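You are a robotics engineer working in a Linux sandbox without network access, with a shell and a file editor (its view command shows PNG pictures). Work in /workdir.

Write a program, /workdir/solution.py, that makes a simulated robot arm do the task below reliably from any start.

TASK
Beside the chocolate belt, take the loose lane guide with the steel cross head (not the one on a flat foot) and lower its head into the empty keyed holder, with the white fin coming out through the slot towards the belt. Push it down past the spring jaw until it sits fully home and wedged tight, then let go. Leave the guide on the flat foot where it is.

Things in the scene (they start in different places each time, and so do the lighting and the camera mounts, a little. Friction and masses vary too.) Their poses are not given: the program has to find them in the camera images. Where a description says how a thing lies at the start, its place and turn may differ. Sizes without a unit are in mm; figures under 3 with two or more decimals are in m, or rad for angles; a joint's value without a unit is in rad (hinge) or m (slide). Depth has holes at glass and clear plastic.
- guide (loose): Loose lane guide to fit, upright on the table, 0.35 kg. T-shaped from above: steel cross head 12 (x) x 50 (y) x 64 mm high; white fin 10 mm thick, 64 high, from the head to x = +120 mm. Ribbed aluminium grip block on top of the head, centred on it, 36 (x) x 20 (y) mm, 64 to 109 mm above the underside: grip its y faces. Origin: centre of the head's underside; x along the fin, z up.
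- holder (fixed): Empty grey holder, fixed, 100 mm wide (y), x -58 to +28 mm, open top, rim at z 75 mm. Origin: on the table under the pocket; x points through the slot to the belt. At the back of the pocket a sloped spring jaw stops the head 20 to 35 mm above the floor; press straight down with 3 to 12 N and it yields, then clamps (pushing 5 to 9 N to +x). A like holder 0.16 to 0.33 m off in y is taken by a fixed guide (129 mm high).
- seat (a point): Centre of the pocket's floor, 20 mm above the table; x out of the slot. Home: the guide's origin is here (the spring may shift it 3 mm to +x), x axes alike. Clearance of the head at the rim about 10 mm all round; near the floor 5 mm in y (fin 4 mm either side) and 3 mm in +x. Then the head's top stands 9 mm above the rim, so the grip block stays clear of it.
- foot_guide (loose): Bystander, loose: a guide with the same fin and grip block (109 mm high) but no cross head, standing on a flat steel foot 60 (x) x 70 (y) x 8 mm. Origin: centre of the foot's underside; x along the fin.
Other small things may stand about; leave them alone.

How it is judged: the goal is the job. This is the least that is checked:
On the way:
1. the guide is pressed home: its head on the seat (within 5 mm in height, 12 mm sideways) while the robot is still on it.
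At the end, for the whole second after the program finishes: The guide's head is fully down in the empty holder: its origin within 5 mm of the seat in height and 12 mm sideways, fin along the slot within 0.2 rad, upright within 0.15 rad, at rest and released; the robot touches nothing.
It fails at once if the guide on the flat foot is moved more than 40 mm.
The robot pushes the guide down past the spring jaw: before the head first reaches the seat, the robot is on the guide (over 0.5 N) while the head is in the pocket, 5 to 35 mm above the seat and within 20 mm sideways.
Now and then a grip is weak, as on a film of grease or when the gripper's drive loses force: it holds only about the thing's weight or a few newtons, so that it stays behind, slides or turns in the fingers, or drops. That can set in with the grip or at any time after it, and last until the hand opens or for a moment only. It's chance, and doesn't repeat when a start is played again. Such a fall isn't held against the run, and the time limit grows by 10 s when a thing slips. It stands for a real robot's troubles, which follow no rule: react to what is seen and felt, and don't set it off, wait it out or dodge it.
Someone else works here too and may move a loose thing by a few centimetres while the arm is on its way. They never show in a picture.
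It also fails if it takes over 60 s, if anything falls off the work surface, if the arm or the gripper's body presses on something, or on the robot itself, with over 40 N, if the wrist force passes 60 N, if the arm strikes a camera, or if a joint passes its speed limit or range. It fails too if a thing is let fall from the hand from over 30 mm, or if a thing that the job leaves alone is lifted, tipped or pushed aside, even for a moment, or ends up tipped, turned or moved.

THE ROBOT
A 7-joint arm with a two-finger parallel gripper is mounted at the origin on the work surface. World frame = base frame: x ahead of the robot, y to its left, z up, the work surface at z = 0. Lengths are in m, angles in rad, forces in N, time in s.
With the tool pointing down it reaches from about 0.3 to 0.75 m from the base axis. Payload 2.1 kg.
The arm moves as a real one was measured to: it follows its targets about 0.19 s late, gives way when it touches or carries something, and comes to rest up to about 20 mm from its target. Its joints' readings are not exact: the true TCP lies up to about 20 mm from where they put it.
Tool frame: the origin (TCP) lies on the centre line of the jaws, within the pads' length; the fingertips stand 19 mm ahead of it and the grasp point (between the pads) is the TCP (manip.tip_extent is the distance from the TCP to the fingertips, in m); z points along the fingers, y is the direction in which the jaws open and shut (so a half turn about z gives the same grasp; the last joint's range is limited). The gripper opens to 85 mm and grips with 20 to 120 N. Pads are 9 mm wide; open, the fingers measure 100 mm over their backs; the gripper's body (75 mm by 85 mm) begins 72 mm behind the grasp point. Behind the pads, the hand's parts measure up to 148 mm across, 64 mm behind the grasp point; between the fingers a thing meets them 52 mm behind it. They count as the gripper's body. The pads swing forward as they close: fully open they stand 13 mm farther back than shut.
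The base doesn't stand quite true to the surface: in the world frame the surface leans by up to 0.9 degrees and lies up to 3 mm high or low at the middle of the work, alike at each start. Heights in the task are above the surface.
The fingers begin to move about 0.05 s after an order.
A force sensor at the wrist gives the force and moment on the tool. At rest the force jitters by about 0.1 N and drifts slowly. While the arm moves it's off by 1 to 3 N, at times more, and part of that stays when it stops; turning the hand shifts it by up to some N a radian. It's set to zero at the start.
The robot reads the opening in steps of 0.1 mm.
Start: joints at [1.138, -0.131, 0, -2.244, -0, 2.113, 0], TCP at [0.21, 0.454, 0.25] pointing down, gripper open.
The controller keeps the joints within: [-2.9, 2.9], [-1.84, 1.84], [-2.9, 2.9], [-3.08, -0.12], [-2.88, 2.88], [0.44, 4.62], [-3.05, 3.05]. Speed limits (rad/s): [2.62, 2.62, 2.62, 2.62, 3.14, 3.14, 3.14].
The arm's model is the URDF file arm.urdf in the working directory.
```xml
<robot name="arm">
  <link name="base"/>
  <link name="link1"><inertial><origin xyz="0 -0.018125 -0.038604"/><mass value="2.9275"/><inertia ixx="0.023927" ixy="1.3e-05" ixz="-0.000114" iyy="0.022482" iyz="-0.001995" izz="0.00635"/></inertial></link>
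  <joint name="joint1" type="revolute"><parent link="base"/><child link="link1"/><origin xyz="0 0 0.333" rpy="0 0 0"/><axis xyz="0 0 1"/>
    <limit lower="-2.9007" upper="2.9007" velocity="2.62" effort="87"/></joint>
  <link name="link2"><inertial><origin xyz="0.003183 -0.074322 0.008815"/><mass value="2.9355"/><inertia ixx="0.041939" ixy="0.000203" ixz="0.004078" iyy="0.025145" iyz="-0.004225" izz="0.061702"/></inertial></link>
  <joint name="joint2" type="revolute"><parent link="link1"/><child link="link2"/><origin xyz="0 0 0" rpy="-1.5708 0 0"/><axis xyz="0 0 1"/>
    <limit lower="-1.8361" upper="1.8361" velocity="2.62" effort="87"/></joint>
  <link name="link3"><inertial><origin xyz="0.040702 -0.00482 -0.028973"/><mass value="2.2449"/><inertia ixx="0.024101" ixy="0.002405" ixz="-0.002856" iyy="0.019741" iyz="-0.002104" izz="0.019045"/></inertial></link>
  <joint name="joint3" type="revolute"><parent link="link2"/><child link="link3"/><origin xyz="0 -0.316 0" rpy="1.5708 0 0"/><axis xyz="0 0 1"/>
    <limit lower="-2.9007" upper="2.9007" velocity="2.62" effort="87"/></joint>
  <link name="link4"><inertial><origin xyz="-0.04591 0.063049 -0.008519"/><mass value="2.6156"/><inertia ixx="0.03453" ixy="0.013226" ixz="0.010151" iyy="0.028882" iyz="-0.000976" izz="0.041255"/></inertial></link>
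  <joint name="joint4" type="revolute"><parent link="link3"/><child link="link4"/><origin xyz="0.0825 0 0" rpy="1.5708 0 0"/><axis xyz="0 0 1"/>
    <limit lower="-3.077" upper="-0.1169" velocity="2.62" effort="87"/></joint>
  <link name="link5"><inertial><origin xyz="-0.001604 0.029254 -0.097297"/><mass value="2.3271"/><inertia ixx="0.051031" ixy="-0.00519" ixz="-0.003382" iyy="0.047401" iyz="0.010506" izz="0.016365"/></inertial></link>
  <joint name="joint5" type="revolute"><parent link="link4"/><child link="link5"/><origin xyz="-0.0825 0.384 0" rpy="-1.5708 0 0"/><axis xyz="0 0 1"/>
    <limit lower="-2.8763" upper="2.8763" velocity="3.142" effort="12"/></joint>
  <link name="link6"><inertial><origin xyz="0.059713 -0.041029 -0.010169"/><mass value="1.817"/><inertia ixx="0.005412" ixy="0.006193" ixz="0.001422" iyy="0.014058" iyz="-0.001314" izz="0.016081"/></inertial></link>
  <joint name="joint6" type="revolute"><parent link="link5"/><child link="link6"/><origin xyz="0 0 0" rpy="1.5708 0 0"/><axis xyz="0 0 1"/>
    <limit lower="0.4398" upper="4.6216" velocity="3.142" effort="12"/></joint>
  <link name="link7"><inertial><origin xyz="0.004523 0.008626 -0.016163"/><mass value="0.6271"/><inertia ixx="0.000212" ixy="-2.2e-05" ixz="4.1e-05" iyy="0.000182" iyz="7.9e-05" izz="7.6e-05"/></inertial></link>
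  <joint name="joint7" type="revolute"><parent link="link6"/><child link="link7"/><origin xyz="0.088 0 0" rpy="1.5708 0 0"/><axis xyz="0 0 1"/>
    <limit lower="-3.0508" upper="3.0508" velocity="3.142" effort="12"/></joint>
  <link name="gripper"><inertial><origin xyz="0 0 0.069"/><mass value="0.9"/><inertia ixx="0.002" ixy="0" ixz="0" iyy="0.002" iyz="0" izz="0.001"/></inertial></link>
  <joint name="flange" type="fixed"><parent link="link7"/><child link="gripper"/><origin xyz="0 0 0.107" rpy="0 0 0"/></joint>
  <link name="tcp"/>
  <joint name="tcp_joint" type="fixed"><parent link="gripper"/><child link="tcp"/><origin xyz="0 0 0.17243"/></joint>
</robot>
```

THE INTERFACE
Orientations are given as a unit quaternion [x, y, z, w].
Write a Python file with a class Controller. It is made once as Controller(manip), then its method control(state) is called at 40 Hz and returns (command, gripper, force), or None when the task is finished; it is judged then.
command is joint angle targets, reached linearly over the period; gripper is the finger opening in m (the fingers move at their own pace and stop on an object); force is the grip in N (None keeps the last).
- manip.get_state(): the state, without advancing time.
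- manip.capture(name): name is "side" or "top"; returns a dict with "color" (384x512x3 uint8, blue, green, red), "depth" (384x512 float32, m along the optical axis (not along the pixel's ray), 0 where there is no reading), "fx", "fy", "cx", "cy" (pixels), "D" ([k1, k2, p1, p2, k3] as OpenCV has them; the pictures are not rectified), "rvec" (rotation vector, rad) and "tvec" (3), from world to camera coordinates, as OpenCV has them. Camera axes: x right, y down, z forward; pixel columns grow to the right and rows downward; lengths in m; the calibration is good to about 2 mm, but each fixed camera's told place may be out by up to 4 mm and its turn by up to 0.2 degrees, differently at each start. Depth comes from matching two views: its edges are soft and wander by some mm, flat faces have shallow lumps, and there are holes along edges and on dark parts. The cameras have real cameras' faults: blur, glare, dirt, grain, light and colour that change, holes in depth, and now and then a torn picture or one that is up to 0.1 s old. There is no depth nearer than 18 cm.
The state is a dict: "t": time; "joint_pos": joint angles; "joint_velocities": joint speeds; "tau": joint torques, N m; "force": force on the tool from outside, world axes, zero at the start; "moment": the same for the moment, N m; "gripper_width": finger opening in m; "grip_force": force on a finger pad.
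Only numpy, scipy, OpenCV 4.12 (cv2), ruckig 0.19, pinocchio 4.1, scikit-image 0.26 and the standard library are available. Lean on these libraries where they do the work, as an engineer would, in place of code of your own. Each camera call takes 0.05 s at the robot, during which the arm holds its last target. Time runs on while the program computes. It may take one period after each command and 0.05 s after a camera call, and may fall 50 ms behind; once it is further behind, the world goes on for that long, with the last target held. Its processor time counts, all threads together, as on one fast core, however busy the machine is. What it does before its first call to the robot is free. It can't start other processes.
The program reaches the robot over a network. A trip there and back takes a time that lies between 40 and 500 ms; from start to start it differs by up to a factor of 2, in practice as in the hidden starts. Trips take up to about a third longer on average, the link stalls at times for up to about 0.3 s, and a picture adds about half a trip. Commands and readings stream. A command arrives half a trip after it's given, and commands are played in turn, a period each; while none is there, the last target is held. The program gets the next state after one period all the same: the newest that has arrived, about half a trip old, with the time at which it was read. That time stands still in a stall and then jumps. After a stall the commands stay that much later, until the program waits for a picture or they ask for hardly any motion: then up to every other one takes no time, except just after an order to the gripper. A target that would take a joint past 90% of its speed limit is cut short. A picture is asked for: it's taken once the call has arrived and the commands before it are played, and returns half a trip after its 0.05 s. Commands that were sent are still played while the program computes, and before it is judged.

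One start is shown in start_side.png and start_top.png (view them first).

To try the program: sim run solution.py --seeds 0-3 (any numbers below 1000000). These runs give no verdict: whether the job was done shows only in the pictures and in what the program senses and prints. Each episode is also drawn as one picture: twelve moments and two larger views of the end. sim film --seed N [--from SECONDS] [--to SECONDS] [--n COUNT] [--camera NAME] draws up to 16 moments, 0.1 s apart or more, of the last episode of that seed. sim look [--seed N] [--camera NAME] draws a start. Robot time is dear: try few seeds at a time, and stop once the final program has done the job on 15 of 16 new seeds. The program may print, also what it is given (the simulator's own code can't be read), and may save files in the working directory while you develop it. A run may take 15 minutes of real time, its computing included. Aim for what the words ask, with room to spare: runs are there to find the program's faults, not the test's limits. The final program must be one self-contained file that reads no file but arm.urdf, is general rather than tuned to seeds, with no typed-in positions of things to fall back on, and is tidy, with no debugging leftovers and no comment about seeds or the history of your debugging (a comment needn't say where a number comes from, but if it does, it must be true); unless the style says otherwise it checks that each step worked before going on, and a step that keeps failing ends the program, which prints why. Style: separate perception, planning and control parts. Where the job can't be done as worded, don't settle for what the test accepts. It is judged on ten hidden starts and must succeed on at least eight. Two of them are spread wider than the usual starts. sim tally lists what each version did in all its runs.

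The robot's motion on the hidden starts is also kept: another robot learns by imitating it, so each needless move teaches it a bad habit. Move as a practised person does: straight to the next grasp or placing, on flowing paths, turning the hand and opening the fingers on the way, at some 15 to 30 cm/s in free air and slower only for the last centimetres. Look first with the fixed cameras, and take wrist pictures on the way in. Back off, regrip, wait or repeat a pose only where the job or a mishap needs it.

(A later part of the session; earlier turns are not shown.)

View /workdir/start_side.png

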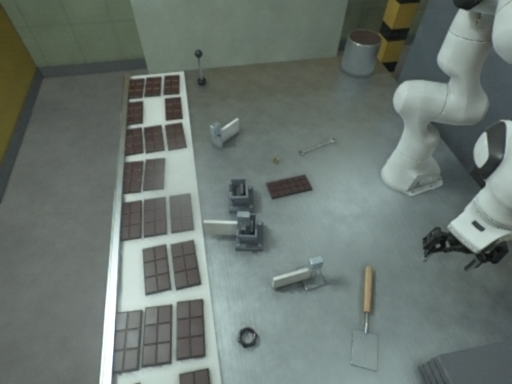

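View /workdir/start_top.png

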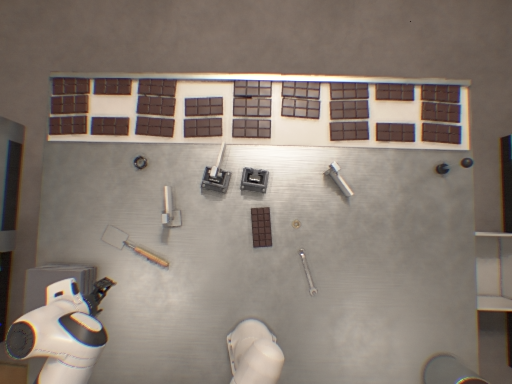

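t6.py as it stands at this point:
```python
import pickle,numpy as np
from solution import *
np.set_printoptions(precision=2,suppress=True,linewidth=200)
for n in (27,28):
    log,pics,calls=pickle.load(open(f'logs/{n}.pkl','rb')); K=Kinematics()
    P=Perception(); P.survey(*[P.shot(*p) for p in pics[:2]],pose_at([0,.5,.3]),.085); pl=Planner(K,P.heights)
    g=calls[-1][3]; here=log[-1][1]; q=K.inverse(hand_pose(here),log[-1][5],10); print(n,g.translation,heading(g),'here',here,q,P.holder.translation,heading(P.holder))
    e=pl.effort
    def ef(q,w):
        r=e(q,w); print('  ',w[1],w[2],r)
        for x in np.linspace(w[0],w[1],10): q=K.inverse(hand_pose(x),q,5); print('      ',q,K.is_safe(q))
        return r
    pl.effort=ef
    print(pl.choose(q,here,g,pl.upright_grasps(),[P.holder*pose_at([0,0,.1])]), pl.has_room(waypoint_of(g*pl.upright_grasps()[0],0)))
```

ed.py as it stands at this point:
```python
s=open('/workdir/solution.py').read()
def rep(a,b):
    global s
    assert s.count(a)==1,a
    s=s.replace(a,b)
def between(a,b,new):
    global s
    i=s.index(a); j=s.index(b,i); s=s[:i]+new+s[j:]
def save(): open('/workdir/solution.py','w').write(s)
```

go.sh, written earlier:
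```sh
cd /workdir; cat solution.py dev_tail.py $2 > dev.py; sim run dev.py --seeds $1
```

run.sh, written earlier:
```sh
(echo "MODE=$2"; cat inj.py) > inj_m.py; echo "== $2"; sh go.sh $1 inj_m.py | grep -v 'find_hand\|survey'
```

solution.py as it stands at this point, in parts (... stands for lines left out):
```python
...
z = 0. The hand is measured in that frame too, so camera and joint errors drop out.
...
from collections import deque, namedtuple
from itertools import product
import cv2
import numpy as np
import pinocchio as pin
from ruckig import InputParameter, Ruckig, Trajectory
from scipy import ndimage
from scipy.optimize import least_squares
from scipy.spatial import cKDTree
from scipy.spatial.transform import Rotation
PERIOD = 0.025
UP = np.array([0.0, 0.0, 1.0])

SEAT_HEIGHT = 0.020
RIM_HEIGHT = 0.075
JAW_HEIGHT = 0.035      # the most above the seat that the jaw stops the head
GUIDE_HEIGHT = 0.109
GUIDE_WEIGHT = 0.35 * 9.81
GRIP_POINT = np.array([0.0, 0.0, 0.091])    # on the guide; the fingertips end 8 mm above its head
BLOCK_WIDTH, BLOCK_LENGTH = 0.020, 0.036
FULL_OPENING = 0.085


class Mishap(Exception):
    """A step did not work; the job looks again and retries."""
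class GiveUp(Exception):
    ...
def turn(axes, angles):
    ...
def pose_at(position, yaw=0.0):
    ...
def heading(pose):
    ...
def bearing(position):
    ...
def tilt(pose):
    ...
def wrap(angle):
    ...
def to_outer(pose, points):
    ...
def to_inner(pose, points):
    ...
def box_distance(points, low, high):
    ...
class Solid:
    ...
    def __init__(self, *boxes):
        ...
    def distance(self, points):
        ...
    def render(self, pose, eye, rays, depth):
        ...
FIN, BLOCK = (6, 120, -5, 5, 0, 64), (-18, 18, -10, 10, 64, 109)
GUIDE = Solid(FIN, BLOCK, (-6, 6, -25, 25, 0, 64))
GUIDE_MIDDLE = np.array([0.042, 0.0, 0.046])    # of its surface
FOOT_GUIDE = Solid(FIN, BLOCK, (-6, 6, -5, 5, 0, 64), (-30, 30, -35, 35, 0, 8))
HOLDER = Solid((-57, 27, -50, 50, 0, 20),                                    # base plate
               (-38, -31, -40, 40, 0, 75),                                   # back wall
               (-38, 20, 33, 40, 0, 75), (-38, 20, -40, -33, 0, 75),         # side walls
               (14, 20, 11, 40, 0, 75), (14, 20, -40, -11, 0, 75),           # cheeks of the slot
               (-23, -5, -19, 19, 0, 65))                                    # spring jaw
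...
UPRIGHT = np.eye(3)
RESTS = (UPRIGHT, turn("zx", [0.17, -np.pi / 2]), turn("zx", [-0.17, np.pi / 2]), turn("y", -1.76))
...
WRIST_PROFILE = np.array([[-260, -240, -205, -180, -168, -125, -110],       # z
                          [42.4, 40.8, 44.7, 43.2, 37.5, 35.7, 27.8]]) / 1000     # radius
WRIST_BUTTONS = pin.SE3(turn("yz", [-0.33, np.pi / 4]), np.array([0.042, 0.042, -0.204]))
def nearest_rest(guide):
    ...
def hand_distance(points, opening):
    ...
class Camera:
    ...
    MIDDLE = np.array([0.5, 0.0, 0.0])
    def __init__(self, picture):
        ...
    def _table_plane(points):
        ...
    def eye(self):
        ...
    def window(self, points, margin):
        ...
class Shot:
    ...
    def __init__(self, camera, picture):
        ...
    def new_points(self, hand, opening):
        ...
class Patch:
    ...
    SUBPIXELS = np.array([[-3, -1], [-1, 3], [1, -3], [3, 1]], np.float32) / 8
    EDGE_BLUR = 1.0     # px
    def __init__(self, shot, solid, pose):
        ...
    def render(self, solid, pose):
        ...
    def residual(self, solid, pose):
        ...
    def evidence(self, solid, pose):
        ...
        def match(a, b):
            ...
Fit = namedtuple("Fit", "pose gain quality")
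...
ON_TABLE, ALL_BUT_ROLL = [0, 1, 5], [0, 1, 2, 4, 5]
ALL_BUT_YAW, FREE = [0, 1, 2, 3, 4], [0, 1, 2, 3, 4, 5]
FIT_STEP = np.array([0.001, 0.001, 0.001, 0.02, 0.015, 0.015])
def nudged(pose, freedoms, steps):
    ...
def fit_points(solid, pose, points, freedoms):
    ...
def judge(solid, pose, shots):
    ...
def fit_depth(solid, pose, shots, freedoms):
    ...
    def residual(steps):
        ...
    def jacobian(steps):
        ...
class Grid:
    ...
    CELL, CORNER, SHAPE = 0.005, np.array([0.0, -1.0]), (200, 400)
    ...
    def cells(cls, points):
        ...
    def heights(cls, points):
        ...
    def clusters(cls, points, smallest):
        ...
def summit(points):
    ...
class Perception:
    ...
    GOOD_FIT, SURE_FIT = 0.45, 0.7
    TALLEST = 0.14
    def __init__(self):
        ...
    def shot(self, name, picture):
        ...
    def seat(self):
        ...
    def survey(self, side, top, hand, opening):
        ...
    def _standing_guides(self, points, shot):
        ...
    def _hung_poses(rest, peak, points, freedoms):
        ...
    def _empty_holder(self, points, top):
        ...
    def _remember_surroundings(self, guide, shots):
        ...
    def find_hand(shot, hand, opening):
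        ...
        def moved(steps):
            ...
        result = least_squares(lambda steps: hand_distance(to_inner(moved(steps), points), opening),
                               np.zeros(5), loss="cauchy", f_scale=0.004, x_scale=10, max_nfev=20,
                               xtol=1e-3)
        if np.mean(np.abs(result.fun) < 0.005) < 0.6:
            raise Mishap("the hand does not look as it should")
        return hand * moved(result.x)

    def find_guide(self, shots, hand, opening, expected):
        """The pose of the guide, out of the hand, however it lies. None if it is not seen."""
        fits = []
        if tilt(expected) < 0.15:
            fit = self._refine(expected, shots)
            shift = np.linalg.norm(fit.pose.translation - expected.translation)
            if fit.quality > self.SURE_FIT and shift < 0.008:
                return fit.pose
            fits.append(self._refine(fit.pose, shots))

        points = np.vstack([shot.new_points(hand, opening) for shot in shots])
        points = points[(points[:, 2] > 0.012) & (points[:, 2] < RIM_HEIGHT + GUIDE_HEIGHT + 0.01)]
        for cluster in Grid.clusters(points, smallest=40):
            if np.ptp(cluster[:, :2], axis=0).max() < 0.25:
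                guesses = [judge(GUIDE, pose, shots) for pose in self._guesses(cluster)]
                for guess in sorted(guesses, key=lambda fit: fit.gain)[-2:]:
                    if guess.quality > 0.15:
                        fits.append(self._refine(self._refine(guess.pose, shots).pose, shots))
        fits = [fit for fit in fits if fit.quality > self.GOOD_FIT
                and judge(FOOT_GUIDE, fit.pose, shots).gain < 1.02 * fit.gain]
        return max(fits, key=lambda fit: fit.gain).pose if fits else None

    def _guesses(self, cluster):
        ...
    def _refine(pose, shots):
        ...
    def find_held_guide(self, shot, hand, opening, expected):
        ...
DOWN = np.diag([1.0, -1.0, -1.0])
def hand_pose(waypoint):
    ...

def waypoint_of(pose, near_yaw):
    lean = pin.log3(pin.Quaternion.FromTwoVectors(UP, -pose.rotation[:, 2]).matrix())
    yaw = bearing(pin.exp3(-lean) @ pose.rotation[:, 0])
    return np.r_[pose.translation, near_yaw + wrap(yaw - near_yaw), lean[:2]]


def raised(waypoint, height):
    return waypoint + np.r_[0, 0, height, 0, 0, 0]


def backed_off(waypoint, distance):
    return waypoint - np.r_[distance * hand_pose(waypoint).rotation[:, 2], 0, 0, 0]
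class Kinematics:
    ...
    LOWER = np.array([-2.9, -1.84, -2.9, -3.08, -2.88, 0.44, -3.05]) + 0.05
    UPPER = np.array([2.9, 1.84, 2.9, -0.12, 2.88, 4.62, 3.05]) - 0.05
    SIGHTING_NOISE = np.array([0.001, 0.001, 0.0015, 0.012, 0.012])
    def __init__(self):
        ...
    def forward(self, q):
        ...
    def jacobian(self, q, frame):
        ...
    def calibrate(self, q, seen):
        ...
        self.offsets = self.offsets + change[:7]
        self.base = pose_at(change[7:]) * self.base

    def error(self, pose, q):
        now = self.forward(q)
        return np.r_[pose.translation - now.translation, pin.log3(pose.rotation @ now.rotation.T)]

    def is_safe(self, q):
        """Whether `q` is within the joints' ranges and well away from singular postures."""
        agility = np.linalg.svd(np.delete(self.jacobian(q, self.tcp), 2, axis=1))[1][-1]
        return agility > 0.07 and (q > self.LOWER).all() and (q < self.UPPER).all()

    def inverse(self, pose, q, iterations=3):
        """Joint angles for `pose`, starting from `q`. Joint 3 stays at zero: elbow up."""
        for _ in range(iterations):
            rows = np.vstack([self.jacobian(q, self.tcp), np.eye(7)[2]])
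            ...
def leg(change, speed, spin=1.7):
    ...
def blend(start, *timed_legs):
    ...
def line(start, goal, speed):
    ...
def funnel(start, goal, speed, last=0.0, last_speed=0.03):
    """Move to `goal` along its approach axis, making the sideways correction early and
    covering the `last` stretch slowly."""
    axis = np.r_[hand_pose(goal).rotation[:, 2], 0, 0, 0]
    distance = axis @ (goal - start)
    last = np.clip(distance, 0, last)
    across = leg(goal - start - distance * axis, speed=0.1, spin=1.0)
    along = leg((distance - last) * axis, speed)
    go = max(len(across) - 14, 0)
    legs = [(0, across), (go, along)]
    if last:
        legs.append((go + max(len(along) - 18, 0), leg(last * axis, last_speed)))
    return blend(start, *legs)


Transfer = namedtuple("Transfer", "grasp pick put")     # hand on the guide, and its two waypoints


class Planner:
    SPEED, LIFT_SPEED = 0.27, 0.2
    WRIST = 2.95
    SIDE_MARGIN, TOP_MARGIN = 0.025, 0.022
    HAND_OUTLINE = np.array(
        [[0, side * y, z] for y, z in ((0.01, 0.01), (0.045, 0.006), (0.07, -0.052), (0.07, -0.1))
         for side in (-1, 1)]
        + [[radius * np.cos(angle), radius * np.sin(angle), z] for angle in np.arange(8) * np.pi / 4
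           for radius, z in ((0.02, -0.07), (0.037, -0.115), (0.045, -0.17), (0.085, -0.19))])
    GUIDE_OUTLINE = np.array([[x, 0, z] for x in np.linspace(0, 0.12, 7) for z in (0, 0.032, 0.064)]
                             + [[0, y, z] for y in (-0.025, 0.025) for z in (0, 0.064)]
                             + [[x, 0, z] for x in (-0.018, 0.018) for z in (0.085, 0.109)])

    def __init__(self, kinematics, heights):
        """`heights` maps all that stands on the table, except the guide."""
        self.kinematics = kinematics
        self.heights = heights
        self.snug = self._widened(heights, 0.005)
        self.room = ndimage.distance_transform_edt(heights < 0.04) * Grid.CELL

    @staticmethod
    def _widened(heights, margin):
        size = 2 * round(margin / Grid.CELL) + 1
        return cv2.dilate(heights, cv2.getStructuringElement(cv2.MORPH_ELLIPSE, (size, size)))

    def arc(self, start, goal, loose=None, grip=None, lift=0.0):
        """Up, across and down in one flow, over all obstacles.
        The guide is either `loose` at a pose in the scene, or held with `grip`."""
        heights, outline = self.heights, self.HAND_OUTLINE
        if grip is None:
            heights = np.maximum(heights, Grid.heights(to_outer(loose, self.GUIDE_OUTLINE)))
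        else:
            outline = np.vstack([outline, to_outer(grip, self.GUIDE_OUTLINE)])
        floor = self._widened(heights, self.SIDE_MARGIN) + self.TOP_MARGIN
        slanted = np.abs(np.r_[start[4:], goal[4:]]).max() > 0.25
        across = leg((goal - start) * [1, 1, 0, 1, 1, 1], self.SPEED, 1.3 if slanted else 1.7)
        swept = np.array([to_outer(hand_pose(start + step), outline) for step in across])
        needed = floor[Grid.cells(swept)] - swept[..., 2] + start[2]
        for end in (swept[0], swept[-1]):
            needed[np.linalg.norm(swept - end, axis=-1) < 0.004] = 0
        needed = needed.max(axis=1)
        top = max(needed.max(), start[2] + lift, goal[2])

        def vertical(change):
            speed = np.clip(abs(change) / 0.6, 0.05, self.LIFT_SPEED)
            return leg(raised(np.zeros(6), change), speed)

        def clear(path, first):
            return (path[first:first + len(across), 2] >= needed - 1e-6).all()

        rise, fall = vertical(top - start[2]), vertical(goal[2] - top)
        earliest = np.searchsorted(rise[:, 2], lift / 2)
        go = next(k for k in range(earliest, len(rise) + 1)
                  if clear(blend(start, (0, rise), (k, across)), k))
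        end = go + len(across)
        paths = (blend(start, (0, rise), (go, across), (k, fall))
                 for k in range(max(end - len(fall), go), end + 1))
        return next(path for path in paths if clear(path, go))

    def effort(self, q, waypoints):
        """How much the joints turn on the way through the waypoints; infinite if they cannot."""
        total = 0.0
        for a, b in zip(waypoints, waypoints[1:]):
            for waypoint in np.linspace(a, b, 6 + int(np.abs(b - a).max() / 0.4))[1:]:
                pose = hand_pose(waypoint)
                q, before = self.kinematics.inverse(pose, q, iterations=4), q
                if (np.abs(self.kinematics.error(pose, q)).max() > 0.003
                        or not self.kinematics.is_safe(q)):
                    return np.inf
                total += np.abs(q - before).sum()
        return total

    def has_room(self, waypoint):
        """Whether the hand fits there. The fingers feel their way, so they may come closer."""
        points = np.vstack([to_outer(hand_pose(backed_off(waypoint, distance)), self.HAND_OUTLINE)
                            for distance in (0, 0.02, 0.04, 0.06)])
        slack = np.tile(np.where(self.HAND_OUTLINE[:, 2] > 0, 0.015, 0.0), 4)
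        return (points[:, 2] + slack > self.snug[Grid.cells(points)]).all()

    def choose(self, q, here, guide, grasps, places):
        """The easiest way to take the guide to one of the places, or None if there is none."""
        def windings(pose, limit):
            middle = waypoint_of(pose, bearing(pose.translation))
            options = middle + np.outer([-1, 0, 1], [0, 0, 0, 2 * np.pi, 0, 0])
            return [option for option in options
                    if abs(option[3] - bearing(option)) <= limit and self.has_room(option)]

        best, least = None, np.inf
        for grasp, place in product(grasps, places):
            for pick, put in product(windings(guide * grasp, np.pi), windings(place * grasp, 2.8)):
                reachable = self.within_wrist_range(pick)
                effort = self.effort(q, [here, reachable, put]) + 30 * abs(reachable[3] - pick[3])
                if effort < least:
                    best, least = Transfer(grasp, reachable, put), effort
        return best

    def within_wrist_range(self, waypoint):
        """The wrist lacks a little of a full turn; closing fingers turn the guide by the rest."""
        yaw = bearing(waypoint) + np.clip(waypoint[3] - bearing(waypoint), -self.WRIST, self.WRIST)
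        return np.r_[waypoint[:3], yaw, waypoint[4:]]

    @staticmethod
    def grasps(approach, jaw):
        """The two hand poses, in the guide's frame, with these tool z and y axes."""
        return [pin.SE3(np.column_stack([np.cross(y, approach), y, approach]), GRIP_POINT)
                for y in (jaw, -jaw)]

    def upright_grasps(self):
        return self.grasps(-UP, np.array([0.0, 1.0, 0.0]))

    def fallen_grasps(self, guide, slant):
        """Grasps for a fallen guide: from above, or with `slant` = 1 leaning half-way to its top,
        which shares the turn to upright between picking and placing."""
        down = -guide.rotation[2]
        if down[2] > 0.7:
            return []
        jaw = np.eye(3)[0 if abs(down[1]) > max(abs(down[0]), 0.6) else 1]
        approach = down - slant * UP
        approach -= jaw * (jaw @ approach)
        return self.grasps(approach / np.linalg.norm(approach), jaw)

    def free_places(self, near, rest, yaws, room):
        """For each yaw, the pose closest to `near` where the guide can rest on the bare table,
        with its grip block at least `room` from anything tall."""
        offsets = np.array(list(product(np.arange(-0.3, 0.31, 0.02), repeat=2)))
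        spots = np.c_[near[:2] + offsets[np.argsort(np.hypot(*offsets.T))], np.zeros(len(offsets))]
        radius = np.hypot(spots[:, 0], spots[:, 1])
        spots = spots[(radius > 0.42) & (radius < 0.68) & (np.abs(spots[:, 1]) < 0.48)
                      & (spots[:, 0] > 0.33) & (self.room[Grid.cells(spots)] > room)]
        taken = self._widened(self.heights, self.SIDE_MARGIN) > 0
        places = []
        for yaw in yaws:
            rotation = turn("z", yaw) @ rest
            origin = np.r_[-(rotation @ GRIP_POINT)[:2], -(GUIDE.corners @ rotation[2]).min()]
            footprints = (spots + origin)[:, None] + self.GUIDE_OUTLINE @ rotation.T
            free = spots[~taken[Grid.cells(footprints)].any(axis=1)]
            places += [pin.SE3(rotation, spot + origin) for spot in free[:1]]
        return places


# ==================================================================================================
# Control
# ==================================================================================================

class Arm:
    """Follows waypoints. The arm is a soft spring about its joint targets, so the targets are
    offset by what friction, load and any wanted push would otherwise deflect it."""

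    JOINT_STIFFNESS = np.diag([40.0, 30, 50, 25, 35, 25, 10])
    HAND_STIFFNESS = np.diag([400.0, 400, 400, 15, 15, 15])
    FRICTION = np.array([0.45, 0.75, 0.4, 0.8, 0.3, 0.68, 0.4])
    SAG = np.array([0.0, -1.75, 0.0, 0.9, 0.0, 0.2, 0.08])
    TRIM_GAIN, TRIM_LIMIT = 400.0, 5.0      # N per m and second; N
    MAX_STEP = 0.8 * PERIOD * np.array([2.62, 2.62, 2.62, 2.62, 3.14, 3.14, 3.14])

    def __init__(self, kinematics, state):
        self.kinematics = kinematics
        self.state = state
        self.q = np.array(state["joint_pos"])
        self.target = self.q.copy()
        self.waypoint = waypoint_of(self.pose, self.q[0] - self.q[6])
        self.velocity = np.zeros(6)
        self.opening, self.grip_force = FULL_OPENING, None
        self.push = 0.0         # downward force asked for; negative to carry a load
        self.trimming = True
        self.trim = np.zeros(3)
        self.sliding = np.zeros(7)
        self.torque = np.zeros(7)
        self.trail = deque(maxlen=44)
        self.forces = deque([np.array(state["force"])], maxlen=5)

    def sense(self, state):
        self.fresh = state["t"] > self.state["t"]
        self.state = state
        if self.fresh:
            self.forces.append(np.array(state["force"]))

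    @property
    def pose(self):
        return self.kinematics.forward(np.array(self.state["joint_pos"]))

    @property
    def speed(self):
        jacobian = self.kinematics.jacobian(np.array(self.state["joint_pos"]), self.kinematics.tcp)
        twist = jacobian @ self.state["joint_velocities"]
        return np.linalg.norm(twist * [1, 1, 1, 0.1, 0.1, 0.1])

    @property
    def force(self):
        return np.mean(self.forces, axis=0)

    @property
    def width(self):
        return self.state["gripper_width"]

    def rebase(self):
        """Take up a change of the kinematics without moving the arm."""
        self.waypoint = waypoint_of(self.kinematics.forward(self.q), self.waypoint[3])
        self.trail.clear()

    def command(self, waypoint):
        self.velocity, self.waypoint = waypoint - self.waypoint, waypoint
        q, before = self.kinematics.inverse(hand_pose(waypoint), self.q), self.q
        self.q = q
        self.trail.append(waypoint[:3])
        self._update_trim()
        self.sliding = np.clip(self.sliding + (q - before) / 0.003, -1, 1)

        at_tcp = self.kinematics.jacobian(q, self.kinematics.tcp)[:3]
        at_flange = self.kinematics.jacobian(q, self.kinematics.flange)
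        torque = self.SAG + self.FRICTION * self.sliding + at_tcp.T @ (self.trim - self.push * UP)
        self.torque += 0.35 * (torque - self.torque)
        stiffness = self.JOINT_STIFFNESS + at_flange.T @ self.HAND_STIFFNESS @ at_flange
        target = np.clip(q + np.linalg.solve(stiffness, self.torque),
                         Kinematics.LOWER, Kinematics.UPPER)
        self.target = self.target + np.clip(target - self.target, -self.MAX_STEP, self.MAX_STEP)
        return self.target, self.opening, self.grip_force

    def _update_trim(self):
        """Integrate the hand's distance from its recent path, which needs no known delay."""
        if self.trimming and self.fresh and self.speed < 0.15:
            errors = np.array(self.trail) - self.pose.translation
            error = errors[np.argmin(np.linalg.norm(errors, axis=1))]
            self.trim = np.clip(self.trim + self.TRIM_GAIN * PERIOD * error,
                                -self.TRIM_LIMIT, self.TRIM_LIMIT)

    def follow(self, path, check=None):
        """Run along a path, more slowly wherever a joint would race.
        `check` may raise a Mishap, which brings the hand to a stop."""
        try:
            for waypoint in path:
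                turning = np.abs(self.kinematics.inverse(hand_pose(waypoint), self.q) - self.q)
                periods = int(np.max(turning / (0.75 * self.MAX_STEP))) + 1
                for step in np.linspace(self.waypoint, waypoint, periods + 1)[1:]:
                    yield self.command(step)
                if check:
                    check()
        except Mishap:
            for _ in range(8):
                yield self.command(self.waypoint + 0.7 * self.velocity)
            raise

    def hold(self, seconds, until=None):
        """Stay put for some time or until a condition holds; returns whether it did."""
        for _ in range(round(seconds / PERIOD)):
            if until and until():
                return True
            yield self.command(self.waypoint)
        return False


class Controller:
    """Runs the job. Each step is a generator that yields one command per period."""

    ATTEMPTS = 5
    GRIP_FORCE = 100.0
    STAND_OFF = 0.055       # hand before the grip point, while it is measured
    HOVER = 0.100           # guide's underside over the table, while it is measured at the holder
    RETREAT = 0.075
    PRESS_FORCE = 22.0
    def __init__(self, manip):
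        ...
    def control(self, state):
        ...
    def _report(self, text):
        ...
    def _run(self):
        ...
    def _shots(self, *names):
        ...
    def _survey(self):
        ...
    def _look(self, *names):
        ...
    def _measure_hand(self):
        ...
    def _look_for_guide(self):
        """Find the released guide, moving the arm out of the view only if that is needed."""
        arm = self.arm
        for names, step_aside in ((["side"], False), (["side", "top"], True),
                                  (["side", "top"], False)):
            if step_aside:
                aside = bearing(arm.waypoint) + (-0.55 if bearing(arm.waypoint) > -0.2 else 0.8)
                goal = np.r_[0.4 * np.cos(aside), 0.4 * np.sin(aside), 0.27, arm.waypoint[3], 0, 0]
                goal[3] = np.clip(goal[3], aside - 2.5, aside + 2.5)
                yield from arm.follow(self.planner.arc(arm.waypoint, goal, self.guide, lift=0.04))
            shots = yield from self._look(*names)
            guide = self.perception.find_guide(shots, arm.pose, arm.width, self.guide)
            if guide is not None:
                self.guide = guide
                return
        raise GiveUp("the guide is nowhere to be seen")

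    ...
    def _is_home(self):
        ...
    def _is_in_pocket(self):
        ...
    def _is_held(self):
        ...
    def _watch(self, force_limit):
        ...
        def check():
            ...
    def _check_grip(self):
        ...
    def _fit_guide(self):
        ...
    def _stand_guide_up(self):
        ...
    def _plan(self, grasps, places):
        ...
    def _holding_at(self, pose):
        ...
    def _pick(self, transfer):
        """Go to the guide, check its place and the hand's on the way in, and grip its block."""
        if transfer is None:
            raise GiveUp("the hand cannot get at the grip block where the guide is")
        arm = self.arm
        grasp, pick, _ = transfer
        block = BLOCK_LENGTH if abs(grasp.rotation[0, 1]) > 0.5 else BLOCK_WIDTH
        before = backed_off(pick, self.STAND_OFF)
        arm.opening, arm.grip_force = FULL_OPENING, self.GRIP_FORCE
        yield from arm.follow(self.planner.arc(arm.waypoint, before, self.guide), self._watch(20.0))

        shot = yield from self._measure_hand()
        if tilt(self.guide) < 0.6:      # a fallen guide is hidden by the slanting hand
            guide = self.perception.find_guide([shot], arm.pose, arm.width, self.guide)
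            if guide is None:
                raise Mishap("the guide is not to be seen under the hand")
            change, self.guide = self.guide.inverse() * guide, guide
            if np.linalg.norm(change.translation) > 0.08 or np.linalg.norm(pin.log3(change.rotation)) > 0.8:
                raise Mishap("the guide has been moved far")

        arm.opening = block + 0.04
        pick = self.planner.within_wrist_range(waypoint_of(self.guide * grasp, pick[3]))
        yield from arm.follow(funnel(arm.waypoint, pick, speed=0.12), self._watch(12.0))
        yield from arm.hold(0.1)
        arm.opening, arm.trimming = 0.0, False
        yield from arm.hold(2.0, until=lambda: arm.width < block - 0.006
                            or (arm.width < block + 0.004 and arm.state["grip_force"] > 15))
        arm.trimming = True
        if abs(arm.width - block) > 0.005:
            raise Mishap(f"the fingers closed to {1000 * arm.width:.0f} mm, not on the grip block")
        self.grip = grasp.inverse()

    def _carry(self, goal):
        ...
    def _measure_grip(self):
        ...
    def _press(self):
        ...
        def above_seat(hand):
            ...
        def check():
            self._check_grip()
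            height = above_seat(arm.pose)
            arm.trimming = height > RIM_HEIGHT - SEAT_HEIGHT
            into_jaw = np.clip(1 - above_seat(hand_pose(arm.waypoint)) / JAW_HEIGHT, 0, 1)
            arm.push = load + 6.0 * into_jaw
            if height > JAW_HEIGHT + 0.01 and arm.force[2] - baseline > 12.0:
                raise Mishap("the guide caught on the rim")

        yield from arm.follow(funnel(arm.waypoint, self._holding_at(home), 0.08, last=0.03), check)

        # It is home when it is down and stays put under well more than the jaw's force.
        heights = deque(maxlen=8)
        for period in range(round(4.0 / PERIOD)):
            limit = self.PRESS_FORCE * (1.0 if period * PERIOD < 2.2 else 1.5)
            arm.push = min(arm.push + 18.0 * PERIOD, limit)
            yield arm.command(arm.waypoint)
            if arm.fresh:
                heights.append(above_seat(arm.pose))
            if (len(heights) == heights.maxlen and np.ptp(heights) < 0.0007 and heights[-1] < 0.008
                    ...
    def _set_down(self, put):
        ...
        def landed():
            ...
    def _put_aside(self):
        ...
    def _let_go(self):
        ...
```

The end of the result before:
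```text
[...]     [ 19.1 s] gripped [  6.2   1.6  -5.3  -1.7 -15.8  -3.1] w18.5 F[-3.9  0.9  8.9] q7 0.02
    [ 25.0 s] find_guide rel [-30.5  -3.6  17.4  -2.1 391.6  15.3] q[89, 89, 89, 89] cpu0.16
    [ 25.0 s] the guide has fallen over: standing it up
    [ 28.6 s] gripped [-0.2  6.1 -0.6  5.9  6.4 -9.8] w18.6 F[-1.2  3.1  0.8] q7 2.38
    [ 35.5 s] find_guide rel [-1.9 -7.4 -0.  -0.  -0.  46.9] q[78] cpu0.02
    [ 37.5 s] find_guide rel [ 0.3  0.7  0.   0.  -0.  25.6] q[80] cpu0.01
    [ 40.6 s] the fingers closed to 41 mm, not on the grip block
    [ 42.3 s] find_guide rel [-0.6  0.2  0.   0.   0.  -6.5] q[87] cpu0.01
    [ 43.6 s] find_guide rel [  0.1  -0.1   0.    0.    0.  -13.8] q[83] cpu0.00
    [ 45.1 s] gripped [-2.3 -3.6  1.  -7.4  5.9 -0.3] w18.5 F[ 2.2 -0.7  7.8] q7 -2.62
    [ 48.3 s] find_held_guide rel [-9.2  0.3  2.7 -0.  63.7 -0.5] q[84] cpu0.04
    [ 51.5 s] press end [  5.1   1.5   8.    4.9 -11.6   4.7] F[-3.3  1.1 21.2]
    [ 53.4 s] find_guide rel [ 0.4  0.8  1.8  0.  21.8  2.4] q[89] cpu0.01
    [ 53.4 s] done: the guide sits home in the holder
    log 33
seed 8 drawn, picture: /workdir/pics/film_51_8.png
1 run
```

```bash
cd /workdir; export OMP_NUM_THREADS=1; sed -i 's/(27,28)/(30,)/' t6.py; python3 t6.py; python3 - <<'E'
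import pickle,numpy as np
np.set_printoptions(precision=3,suppress=True,linewidth=200)
log,_,calls=pickle.load(open('logs/33.pkl','rb'))
from solution import *
for l in log[::5]:
    s=l[0]
    if 36.5<s['t']<40: print(round(s['t'],2),l[1],l[2]-l[1],round(s['gripper_width']*1e3,1),round(s['grip_force']),s['force'].round(1),s['joint_pos'][4:])
for c in calls:
    if c[0]=='find_hand': print(c[1],waypoint_of(c[3],0))
    elif c[0]=='find_guide': print(c[1],'  g',c[3].translation,heading(c[3]),'hand',waypoint_of(c[2][0],0))
E
sim film --seed 8 --from 37 --to 40.5 --n 6
```

```text
30 [0.55 0.12 0.  ] -3.1219559979300193 here [ 0.51  0.12  0.13 -0.   -0.   -0.68] [ 0.13  0.04  0.   -2.48 -2.16  3.05  2.26] [0.64 0.23 0.  ] -0.18664282930346676
   [0.55 0.12 0.09 0.02 0.   0.  ] [0.64 0.23 0.19 2.95 0.   0.  ] inf
       [ 0.13  0.04 -0.   -2.48 -2.16  3.05  2.26] False
       [ 0.09  0.06 -0.   -2.49 -1.81  3.09  1.88] False
       [ 0.08  0.07  0.   -2.54 -1.34  3.1   1.41] False
       [ 0.13  0.07 -0.   -2.57 -0.83  3.07  0.94] False
       [ 0.18  0.09 -0.   -2.55 -0.45  2.99  0.61] True
       [ 0.21  0.11 -0.   -2.49 -0.25  2.89  0.43] True
       [ 0.22  0.15  0.   -2.42 -0.14  2.78  0.33] True
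       [ 0.22  0.19 -0.   -2.34 -0.07  2.67  0.26] True
       [ 0.21  0.24  0.   -2.25 -0.03  2.56  0.22] True
       [ 0.21  0.29 -0.   -2.16 -0.    2.45  0.19] True
   [0.55 0.12 0.09 3.16 0.   0.  ] [ 0.64  0.23  0.19 -0.19  0.    0.  ] inf
       [ 0.13  0.04 -0.   -2.48 -2.16  3.05  2.26] False
       [ 0.09  0.06 -0.   -2.49 -1.81  3.09  1.53] False
       [ 0.08  0.07 -0.   -2.54 -1.34  3.1   0.71] False
       [ 0.13  0.07 -0.   -2.57 -0.83  3.07 -0.11] False
       [ 0.18  0.09  0.   -2.55 -0.45  2.99 -0.79] True
       [ 0.21  0.11  0.   -2.49 -0.25  2.89 -1.32] True
       [ 0.22  0.15 -0.   -2.42 -0.14  2.78 -1.77] True
       [ 0.22  0.19  0.   -2.34 -0.07  2.67 -2.18] True
       [ 0.21  0.24  0.   -2.25 -0.03  2.56 -2.57] True
       [ 0.21  0.29  0.   -2.16 -0.    2.45 -2.95] True
None True
36.6 [ 0.532  0.344  0.146  3.174 -0.    -0.219] [-0.015 -0.008  0.    -0.015 -0.008 -0.205] 84.9 0 [3.  0.4 1. ] [-0.647  2.716 -1.997]
36.72 [ 0.54   0.345  0.146  3.183 -0.    -0.085] [-0.02  -0.01   0.002 -0.019 -0.009 -0.264] 84.9 0 [2.6 1.2 0.4] [-0.467  2.653 -2.171]
36.83 [ 0.545  0.346  0.146  3.187 -0.    -0.015] [-0.023 -0.01   0.003 -0.019 -0.01  -0.253] 84.9 0 [ 1.3  1.6 -0.9] [-0.317  2.568 -2.315]
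36.98 [ 0.546  0.346  0.146  3.189 -0.    -0.   ] [-0.022 -0.011  0.005 -0.01  -0.012 -0.132] 84.9 0 [1.6 1.4 0.1] [-0.141  2.4   -2.488]
37.1 [0.546 0.346 0.146 3.189 0.    0.   ] [-0.012 -0.009  0.007 -0.003 -0.007 -0.048] 84.9 0 [4.1 0.4 1. ] [-0.058  2.278 -2.576]
37.23 [0.546 0.346 0.146 3.189 0.    0.   ] [-0.002 -0.006  0.004 -0.001 -0.004 -0.015] 84.9 0 [3.  0.1 0.9] [-0.029  2.228 -2.608]
37.55 [0.546 0.347 0.146 3.19  0.003 0.002] [ 0.001 -0.001 -0.006 -0.001 -0.003  0.   ] 84.9 0 [2.5 1.4 0. ] [-0.021  2.219 -2.613]
37.68 [0.545 0.346 0.144 3.204 0.001 0.001] [ 0.001  0.001 -0.003 -0.015 -0.001  0.001] 82.6 0 [ 2.7  1.7 -0.2] [-0.021  2.218 -2.613]
37.8 [0.545 0.346 0.137 3.214 0.    0.   ] [ 0.001  0.002  0.005 -0.025  0.     0.001] 65.3 0 [ 2.8  1.1 -0.3] [-0.021  2.217 -2.613]
37.92 [0.545 0.346 0.124 3.214 0.    0.   ] [ 0.001  0.002  0.017 -0.017  0.     0.001] 60.0 0 [ 2.5  1.1 -0.3] [-0.021  2.217 -2.62 ]
38.05 [0.545 0.346 0.11  3.214 0.    0.   ] [ 0.001  0.001  0.03  -0.007 -0.001  0.003] 60.0 0 [2.6 1.9 0.9] [-0.021  2.22  -2.63 ]
38.17 [0.545 0.346 0.098 3.214 0.    0.   ] [-0.     0.001  0.034 -0.003  0.001  0.001] 60.0 0 [ 4.1  0.4 -0.4] [-0.021  2.24  -2.634]
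38.3 [0.545 0.346 0.092 3.214 0.    0.   ] [-0.001  0.     0.027 -0.003  0.001  0.001] 60.0 0 [2.  1.3 0.9] [-0.021  2.268 -2.634]
38.43 [0.545 0.346 0.091 3.214 0.    0.   ] [-0.002  0.     0.011 -0.003  0.     0.003] 60.0 0 [ 3.3  1.1 -0.4] [-0.021  2.298 -2.634]
38.55 [0.545 0.346 0.091 3.214 0.    0.   ] [-0.002  0.     0.    -0.003 -0.001  0.005] 60.0 0 [ 4.3  2.4 -1.7] [-0.021  2.316 -2.634]
38.67 [0.545 0.346 0.091 3.214 0.    0.   ] [-0.002  0.    -0.005 -0.003 -0.002  0.006] 60.0 0 [ 3.   1.5 -0.4] [-0.021  2.324 -2.634]
38.8 [0.545 0.346 0.091 3.214 0.    0.   ] [-0.002  0.    -0.006 -0.003 -0.001  0.006] 52.8 0 [ 2.9  1.2 -0.3] [-0.021  2.326 -2.634]
38.92 [0.545 0.346 0.091 3.214 0.    0.   ] [-0.001  0.001 -0.004 -0.003  0.     0.003] 41.5 102 [ 3.1  1.4 -1.5] [-0.021  2.326 -2.634]
39.06 [0.545 0.346 0.091 3.214 0.    0.   ] [-0.001  0.001 -0.004 -0.003  0.     0.003] 41.4 101 [ 2.6  1.5 -0. ] [-0.021  2.326 -2.634]
39.17 [0.545 0.346 0.091 3.214 0.    0.   ] [-0.001  0.001 -0.004 -0.003  0.     0.003] 41.4 101 [ 2.6  1.6 -0.1] [-0.021  2.326 -2.634]
39.3 [0.545 0.346 0.091 3.214 0.    0.   ] [-0.001  0.001 -0.004 -0.003  0.     0.003] 41.4 101 [ 2.6  1.4 -0.1] [-0.021  2.326 -2.634]
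39.42 [0.545 0.346 0.091 3.214 0.    0.   ] [-0.001  0.001 -0.004 -0.003  0.     0.003] 41.4 101 [ 2.5  1.4 -0.2] [-0.021  2.326 -2.634]
39.55 [0.545 0.346 0.091 3.214 0.    0.   ] [-0.001  0.001 -0.004 -0.003  0.     0.003] 41.4 101 [ 2.5  1.5 -0.1] [-0.021  2.326 -2.634]
39.67 [0.545 0.346 0.091 3.214 0.    0.   ] [-0.001  0.001 -0.004 -0.003  0.     0.003] 41.4 101 [ 2.5  1.5 -0.1] [-0.021  2.326 -2.634]
39.8 [0.545 0.346 0.091 3.214 0.    0.   ] [-0.001  0.001 -0.004 -0.003  0.     0.003] 41.4 101 [ 2.6  1.4 -0.1] [-0.021  2.326 -2.634]
39.8 [0.545 0.346 0.091 3.214 0.    0.   ] [-0.001  0.001 -0.004 -0.003  0.     0.003] 41.4 101 [ 2.6  1.4 -0.1] [-0.021  2.326 -2.634]
3 [0.451 0.227 0.144 0.486 0.002 0.026]
3   g [0.47  0.249 0.   ] 0.47336695069898344 hand [0.452 0.227 0.144 0.479 0.    0.019]
4   g [0.466 0.342 0.007] 0.6847538764658936 hand [ 0.4    0.295  0.199  0.474  0.001 -0.007]
5 [ 0.387  0.289  0.072  0.637 -0.01   0.012]
7   g [0.544 0.339 0.005] 0.07038896958882217 hand [ 0.44   0.342  0.076  0.003 -0.002 -0.364]
8 [ 0.412  0.341  0.065  0.001 -0.006 -0.664]
9   g [0.546 0.346 0.   ] -3.0946553871140856 hand [ 0.502  0.339  0.129 -3.136  0.004 -0.686]
10 [ 0.546  0.347  0.141 -3.095  0.005  0.005]
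10   g [0.545 0.346 0.   ] -3.0690430441545127 hand [ 0.547  0.346  0.14  -3.094 -0.001  0.001]
11   g [0.546 0.345 0.   ] -3.075586065181811 hand [ 0.546  0.347  0.167 -3.071  0.     0.   ]
12 [ 0.543  0.348  0.14  -3.074  0.004  0.015]
12   g [0.546 0.346 0.   ] -3.089419147710091 hand [ 0.544  0.347  0.14  -3.074 -0.002  0.009]
13 [0.48  0.11  0.193 0.095 0.003 0.009]
14   g [0.481 0.112 0.022] 0.09661874681076052 hand [ 0.481  0.109  0.184  0.093  0.004 -0.065]
picture: /workdir/pics/part_0_8.png
```

```bash
cd /workdir; export OMP_NUM_THREADS=1; python3 - <<'E'
from ed import *
rep("0.091])    # on the guide; the fingertips end 8 mm above its head","0.095])    # on the guide; the fingertips end 12 mm above its head")
rep("STAND_OFF = 0.055 ","STAND_OFF = 0.050 ")
rep("funnel(arm.waypoint, pick, speed=0.12)","funnel(arm.waypoint, pick, speed=0.12, last=0.01)")
rep("heights[-1] < 0.008","heights[-1] < 0.012")
rep('''    def is_safe(self, q):
        """Whether `q` is within the joints' ranges and well away from singular postures."""
        agility = np.linalg.svd(np.delete(self.jacobian(q, self.tcp), 2, axis=1))[1][-1]
        return agility > 0.07 and''','''    def is_safe(self, q, margin):
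        """Whether `q` is within the joints' ranges and `margin` away from singular postures."""
        agility = np.linalg.svd(np.delete(self.jacobian(q, self.tcp), 2, axis=1))[1][-1]
        return agility > margin and''')
rep("self.kinematics.is_safe(q))","self.kinematics.is_safe(q, margin))")
rep('''        total = 0.0
        for a, b''','''        margin = 0.08 if any(map(leans, waypoints[1:])) else 0.03
        if leans(waypoints[-1]):    # the hand must also be able to leave and straighten up
            away = backed_off(waypoints[-1], 0.075)
            waypoints = waypoints + [away, away * [1, 1, 1, 1, 0, 0]]
        total = 0.0
        for a, b''')
rep("        slanted = np.abs(np.r_[start[4:], goal[4:]]).max() > 0.25\n","        spin = 1.3 if leans(start) or leans(goal) else 1.7\n")
rep("1.3 if slanted else 1.7)","spin)")
rep("def raised(",'''def leans(waypoint):
    return np.hypot(*waypoint[4:]) > 0.25


def raised(''')
rep("[place])]\n","[place])]\n")
save()
E
sh run.sh 4 0.15; sh go.sh 18-25 | grep -v 'drawn\|find_hand'
```

```text
== 0.15
seed 4: ran (35.63 s, 0.54 s of it while the program computed)
  peaks (forces smoothed over 0.04 s; joint_speed as a share of its limit): {'wrist_N': 18.39, 'joint_speed': 0.48}
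  printed:
    [  4.5 s] find_guide rel [-1.  -2.2 -0.   0.  -0.   7.2] q[77] cpu0.01
    [  6.6 s] gripped [ 0.3  0.3  2.4  1.9 -1.7 -3.4] w17.6 F[ 0.1  1.  -0.3] q7 -0.60
    [  9.5 s] the guide slipped out of the fingers
    [ 10.3 s] find_guide rel [   36.2   530.9    24.7 -1567.3   155.9  2569. ] q[0, 0, 88, 88, 88, 88] cpu0.18
    [ 10.3 s] the guide has fallen over: standing it up
    [ 15.3 s] gripped [-0.7  0.4  1.6  5.9 -5.4  1.4] w33.7 F[0.6 0.1 1.4] q7 0.11
    [ 23.4 s] find_guide rel [  5.6   4.4   0.    0.    0.  -15.4] q[83] cpu0.01
    [ 25.6 s] find_guide rel [-1.  -0.7  0.   0.  -0.   3.2] q[84] cpu0.01
    [ 27.5 s] gripped [ 0.  -0.1  0.7  2.4  1.9 -3.3] w17.7 F[ 1.7  0.  -0.2] q7 -2.82
    [ 29.4 s] find_held_guide rel [ 1.5 -2.2  0.8 -0.   3.1 -0.7] q[76] cpu0.04
    [ 32.3 s] press end [ 3.2 -0.5 -1.   1.6 -1.1  0.3] F[-1.2 -1.7 14.8]
    [ 34.2 s] find_guide rel [ 1.1  0.2 -0.2  0.   1.5  3.8] q[87] cpu0.01
    [ 34.2 s] done: the guide sits home in the holder
    log 34
seed 4 drawn, picture: /workdir/pics/film_52_4.png
1 run
seed 18: ran (15.87 s, 0.42 s of it while the program computed)
  peaks (forces smoothed over 0.04 s; joint_speed as a share of its limit): {'wrist_N': 19.2, 'joint_speed': 0.54}; upsets: ['guide was moved 35 mm at 4.0 s']
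  printed:
    [  0.3 s] survey [ 497.1 -295.1    0.     0.    -0.   966.1] holder [ 585.4  -21.6    0.     0.     0.  -176.5] q[-19, -23, 69, 0, -24, 82, 79, 80, 80, 80, 70, 68] cpu0.21
    [  4.9 s] find_guide rel [ 32.3 -14.3   0.    0.   -0.   10.8] q[81, 86, 86, 86, 86, 86] cpu0.15
    [  7.3 s] gripped [ 2.2 -1.5  2.4 -3.2 -3.6 -0.8] w17.6 F[ 0.5 -0.5 -0.1] q7 -1.44
    [  9.6 s] find_held_guide rel [ -6.3  -1.6  -1.1   0.2   7.  -10.5] q[77] cpu0.03
    [ 12.7 s] press end [ 1.6 -0.6  0.4 -2.  -2.5  1.2] F[-2.6  1.  15.1]
    [ 14.5 s] find_guide rel [  0.3   0.5  -2.4   0.1  -5.  -26.4] q[82] cpu0.01
    [ 14.5 s] done: the guide sits home in the holder
    log 38
seed 19: ran (14.19 s, 0.27 s of it while the program computed)
  peaks (forces smoothed over 0.04 s; joint_speed as a share of its limit): {'wrist_N': 19.58, 'joint_speed': 0.29}
  printed:
    [  0.5 s] survey [ 496.2 -164.4    0.     0.     0.  -744.5] holder [ 608.7  -95.5    0.     0.     0.  -149. ] q[-29, 14, 77, -16, -11, 77, 82, 79, 79, 80, 70, 65] cpu0.20
    [  4.2 s] find_guide rel [-0.2 -0.3  0.   0.  -0.  24.3] q[74] cpu0.01
    [  6.2 s] gripped [-0.4  0.6  1.9  2.6  0.6 -4.5] w17.6 F[ 0.1 -0.   0.3] q7 0.42
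    [  8.0 s] find_held_guide rel [-1.4 -2.4 -4.3  0.1 13.7  9.4] q[78] cpu0.03
    [ 11.0 s] press end [ 3.8  0.4 -1.3  2.3 -6.3 -9.5] F[-1.9  0.6 15.3]
    [ 12.8 s] find_guide rel [  3.1  -1.1  -0.9  -0.2 -21.   22.6] q[85] cpu0.02
    [ 12.8 s] done: the guide sits home in the holder
    log 35
seed 20: ran (15.07 s, 0.47 s of it while the program computed)
  peaks (forces smoothed over 0.04 s; joint_speed as a share of its limit): {'wrist_N': 18.72, 'joint_speed': 0.36}; upsets: ['guide was moved 26 mm at 1.7 s']
  printed:
    [  0.3 s] survey [  518.9   464.9     0.      0.      0.  -2575.7] holder [ 495.4 -181.2    0.     0.    -0.    13.6] q[-7, -7, 62, 81, -7, 81, 82, 72, 72, 76, 68, 76] cpu0.21
    [  2.7 s] find_guide rel [ 10.9 -22.8   0.    0.    0.  -23.1] q[83, 87, 87, 87, 85, 87] cpu0.18
    [  5.0 s] gripped [ 1.2 -0.8  1.7 -1.9 -1.8 -0.6] w18.4 F[0.4 0.1 2.7] q7 0.23
    [  8.8 s] find_held_guide rel [ -9.3   3.6  -1.1  -0.5  29.9 -31.8] q[84] cpu0.04
    [ 11.9 s] press end [-0.   0.4  1.3 -2.9  3.3 -1.9] F[-4.5 -1.3 15.1]
    [ 13.7 s] find_guide rel [  1.3  -2.2  -0.2  -0.1 -34.3   3.7] q[85] cpu0.01
    [ 13.7 s] done: the guide sits home in the holder
    log 37
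seed 21: ran (13.92 s, 0.28 s of it while the program computed)
  peaks (forces smoothed over 0.04 s; joint_speed as a share of its limit): {'wrist_N': 19.82, 'joint_speed': 0.57}
  printed:
    [  0.3 s] survey [  573.8   337.      0.      0.      0.  -1631.9] holder [ 662.    53.7    0.     0.     0.  -150. ] q[-20, -17, 76, -28, 3, 72, 84, 80, 80, 82, 76, 78] cpu0.23
    [  3.2 s] find_guide rel [ 0.4  0.5  0.   0.   0.  -1.3] q[86] cpu0.01
    [  5.2 s] gripped [-1.1  0.2  2.3 -1.   3.2 -0.7] w17.6 F[-0.3 -0.5 -0.3] q7 2.17
    [  7.7 s] find_held_guide rel [-3.9 -1.2 -3.1  0.2 31.4 10. ] q[80] cpu0.04
    [ 10.7 s] press end [ 3.4  2.8  0.4  6.5 -5.8 -4.4] F[-2.6  0.2 15.6]
    [ 12.6 s] find_guide rel [-0.7  2.6  1.4 -0.1 24.2 -6.3] q[86] cpu0.02
    [ 12.6 s] done: the guide sits home in the holder
    log 36
seed 22: ran (14.76 s, 0.3 s of it while the program computed)
  peaks (forces smoothed over 0.04 s; joint_speed as a share of its limit): {'wrist_N': 19.91, 'joint_speed': 0.31}
  printed:
    [  0.2 s] survey [ 485.6 -296.8    0.     0.     0.  -515.8] holder [483.  -32.1   0.    0.   -0.   77.8] q[-14, -13, 68, -20, -35, 77, 74, 67, 67, 70, 69, 74] cpu0.22
    [  4.4 s] find_guide rel [-0.   0.4  0.   0.   0.  -3.8] q[78] cpu0.01
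    [  6.5 s] gripped [ 0.2  0.1  2.1  3.7 -0.2 -1.6] w19.3 F[-1.2  1.5  4.5] q7 -0.01
    [  8.8 s] find_held_guide rel [  0.6   2.8   0.2  -0.1  12.4 -14. ] q[81] cpu0.02
    [ 11.7 s] press end [ 3.6  1.3  2.   3.5 -7.8 -4.5] F[-3.7  2.  16.2]
    [ 13.4 s] find_guide rel [  0.7   0.5  -1.9  -0.    3.  -31.5] q[85] cpu0.01
    [ 13.4 s] done: the guide sits home in the holder
    log 39
seed 23: ran (18.39 s, 0.43 s of it while the program computed)
  peaks (forces smoothed over 0.04 s; joint_speed as a share of its limit): {'wrist_N': 20.69, 'joint_speed': 0.45}; upsets: ['guide was moved 27 mm at 3.7 s']
  printed:
    [  0.3 s] survey [ 580.6 -320.6    0.     0.    -0.  1992.7] holder [ 591.7   67.5    0.     0.     0.  -156.7] q[-10, -9, 75, 8, -30, 75, 85, 76, 76, 78, 73, 73] cpu0.23
    [  5.0 s] find_guide rel [  6.  -26.8   0.    0.    0.   -0.2] q[79, 80, 80, 80, 81, 81] cpu0.15
    [  7.4 s] gripped [ 1.1 -0.6  1.9  0.3 -2.2 -0.3] w19.2 F[-1.2  1.1  0.6] q7 -2.44
    [ 11.9 s] find_held_guide rel [ -8.    0.7  -1.2  -0.5  36.2 -15.1] q[81] cpu0.03
    [ 15.0 s] press end [ 3.8 -1.7  0.3  2.1 -5.1 -6.2] F[-3.1 -1.1 14.9]
    [ 17.1 s] find_guide rel [-2.9 -3.2  3.2 -0.1 46.5 -5. ] q[88] cpu0.02
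    [ 17.1 s] done: the guide sits home in the holder
    log 42
seed 24: ran (14.86 s, 0.53 s of it while the program computed)
  peaks (forces smoothed over 0.04 s; joint_speed as a share of its limit): {'wrist_N': 19.14, 'joint_speed': 0.24}; upsets: ['guide was moved 35 mm at 2.1 s']
  printed:
    [  0.4 s] survey [563.9 252.4   0.    0.    0.  -74.2] holder [575.5 -18.9   0.    0.   -0.   16.8] q[-15, -21, 63, -28, 22, 78, 75, 79, 79, 77, 63, 83] cpu0.21
    [  3.1 s] find_guide rel [-29.7 -16.6  -0.    0.   -0.    5.7] q[71, 82, 81, 81, 82, 82] cpu0.17
    [  5.5 s] gripped [-0.8  0.4  2.4  6.4  3.1 -5.9] w19.2 F[0.4 0.5 0.5] q7 0.50
    [  8.6 s] find_held_guide rel [ 1.9 -1.2 -5.  -0.  -0.5 16.7] q[78] cpu0.04
    [ 11.7 s] press end [ 4.5  1.8 -0.9  7.5 -6.9 -2.9] F[-1.2  1.4 15.2]
    [ 13.5 s] find_guide rel [ -0.1   2.4   0.3  -0.2  18.9 -24.5] q[86] cpu0.01
    [ 13.5 s] done: the guide sits home in the holder
    log 41
seed 25: ran (14.31 s, 0.32 s of it while the program computed)
  peaks (forces smoothed over 0.04 s; joint_speed as a share of its limit): {'wrist_N': 22.46, 'joint_speed': 0.6}
  printed:
    [  0.3 s] survey [  525.7   291.1     0.      0.      0.  -1532.6] holder [535.4   6.9   0.    0.    0.  -32.1] q[-24, 0, 70, -26, 4, 73, 80, 78, 78, 79, 73, 73] cpu0.22
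    [  3.1 s] find_guide rel [-0.6 -1.3  0.   0.  -0.  11.6] q[73] cpu0.01
    [  5.2 s] gripped [-1.1  0.3  2.5 -0.   3.1 -3.9] w17.6 F[0.1 0.3 0. ] q7 2.04
    [  7.9 s] find_held_guide rel [ -3.3   2.8   0.   -0.3  25.8 -20.9] q[82] cpu0.04
    [ 10.9 s] press end [ 2.9  0.8  2.8  6.6 -5.7 -3.8] F[-3.8  0.7 15.7]
    [ 13.0 s] find_guide rel [-0.1 -3.5 -0.5  0.   4.4  3.6] q[83] cpu0.01
    [ 13.0 s] done: the guide sits home in the holder
    log 40
8 run
```

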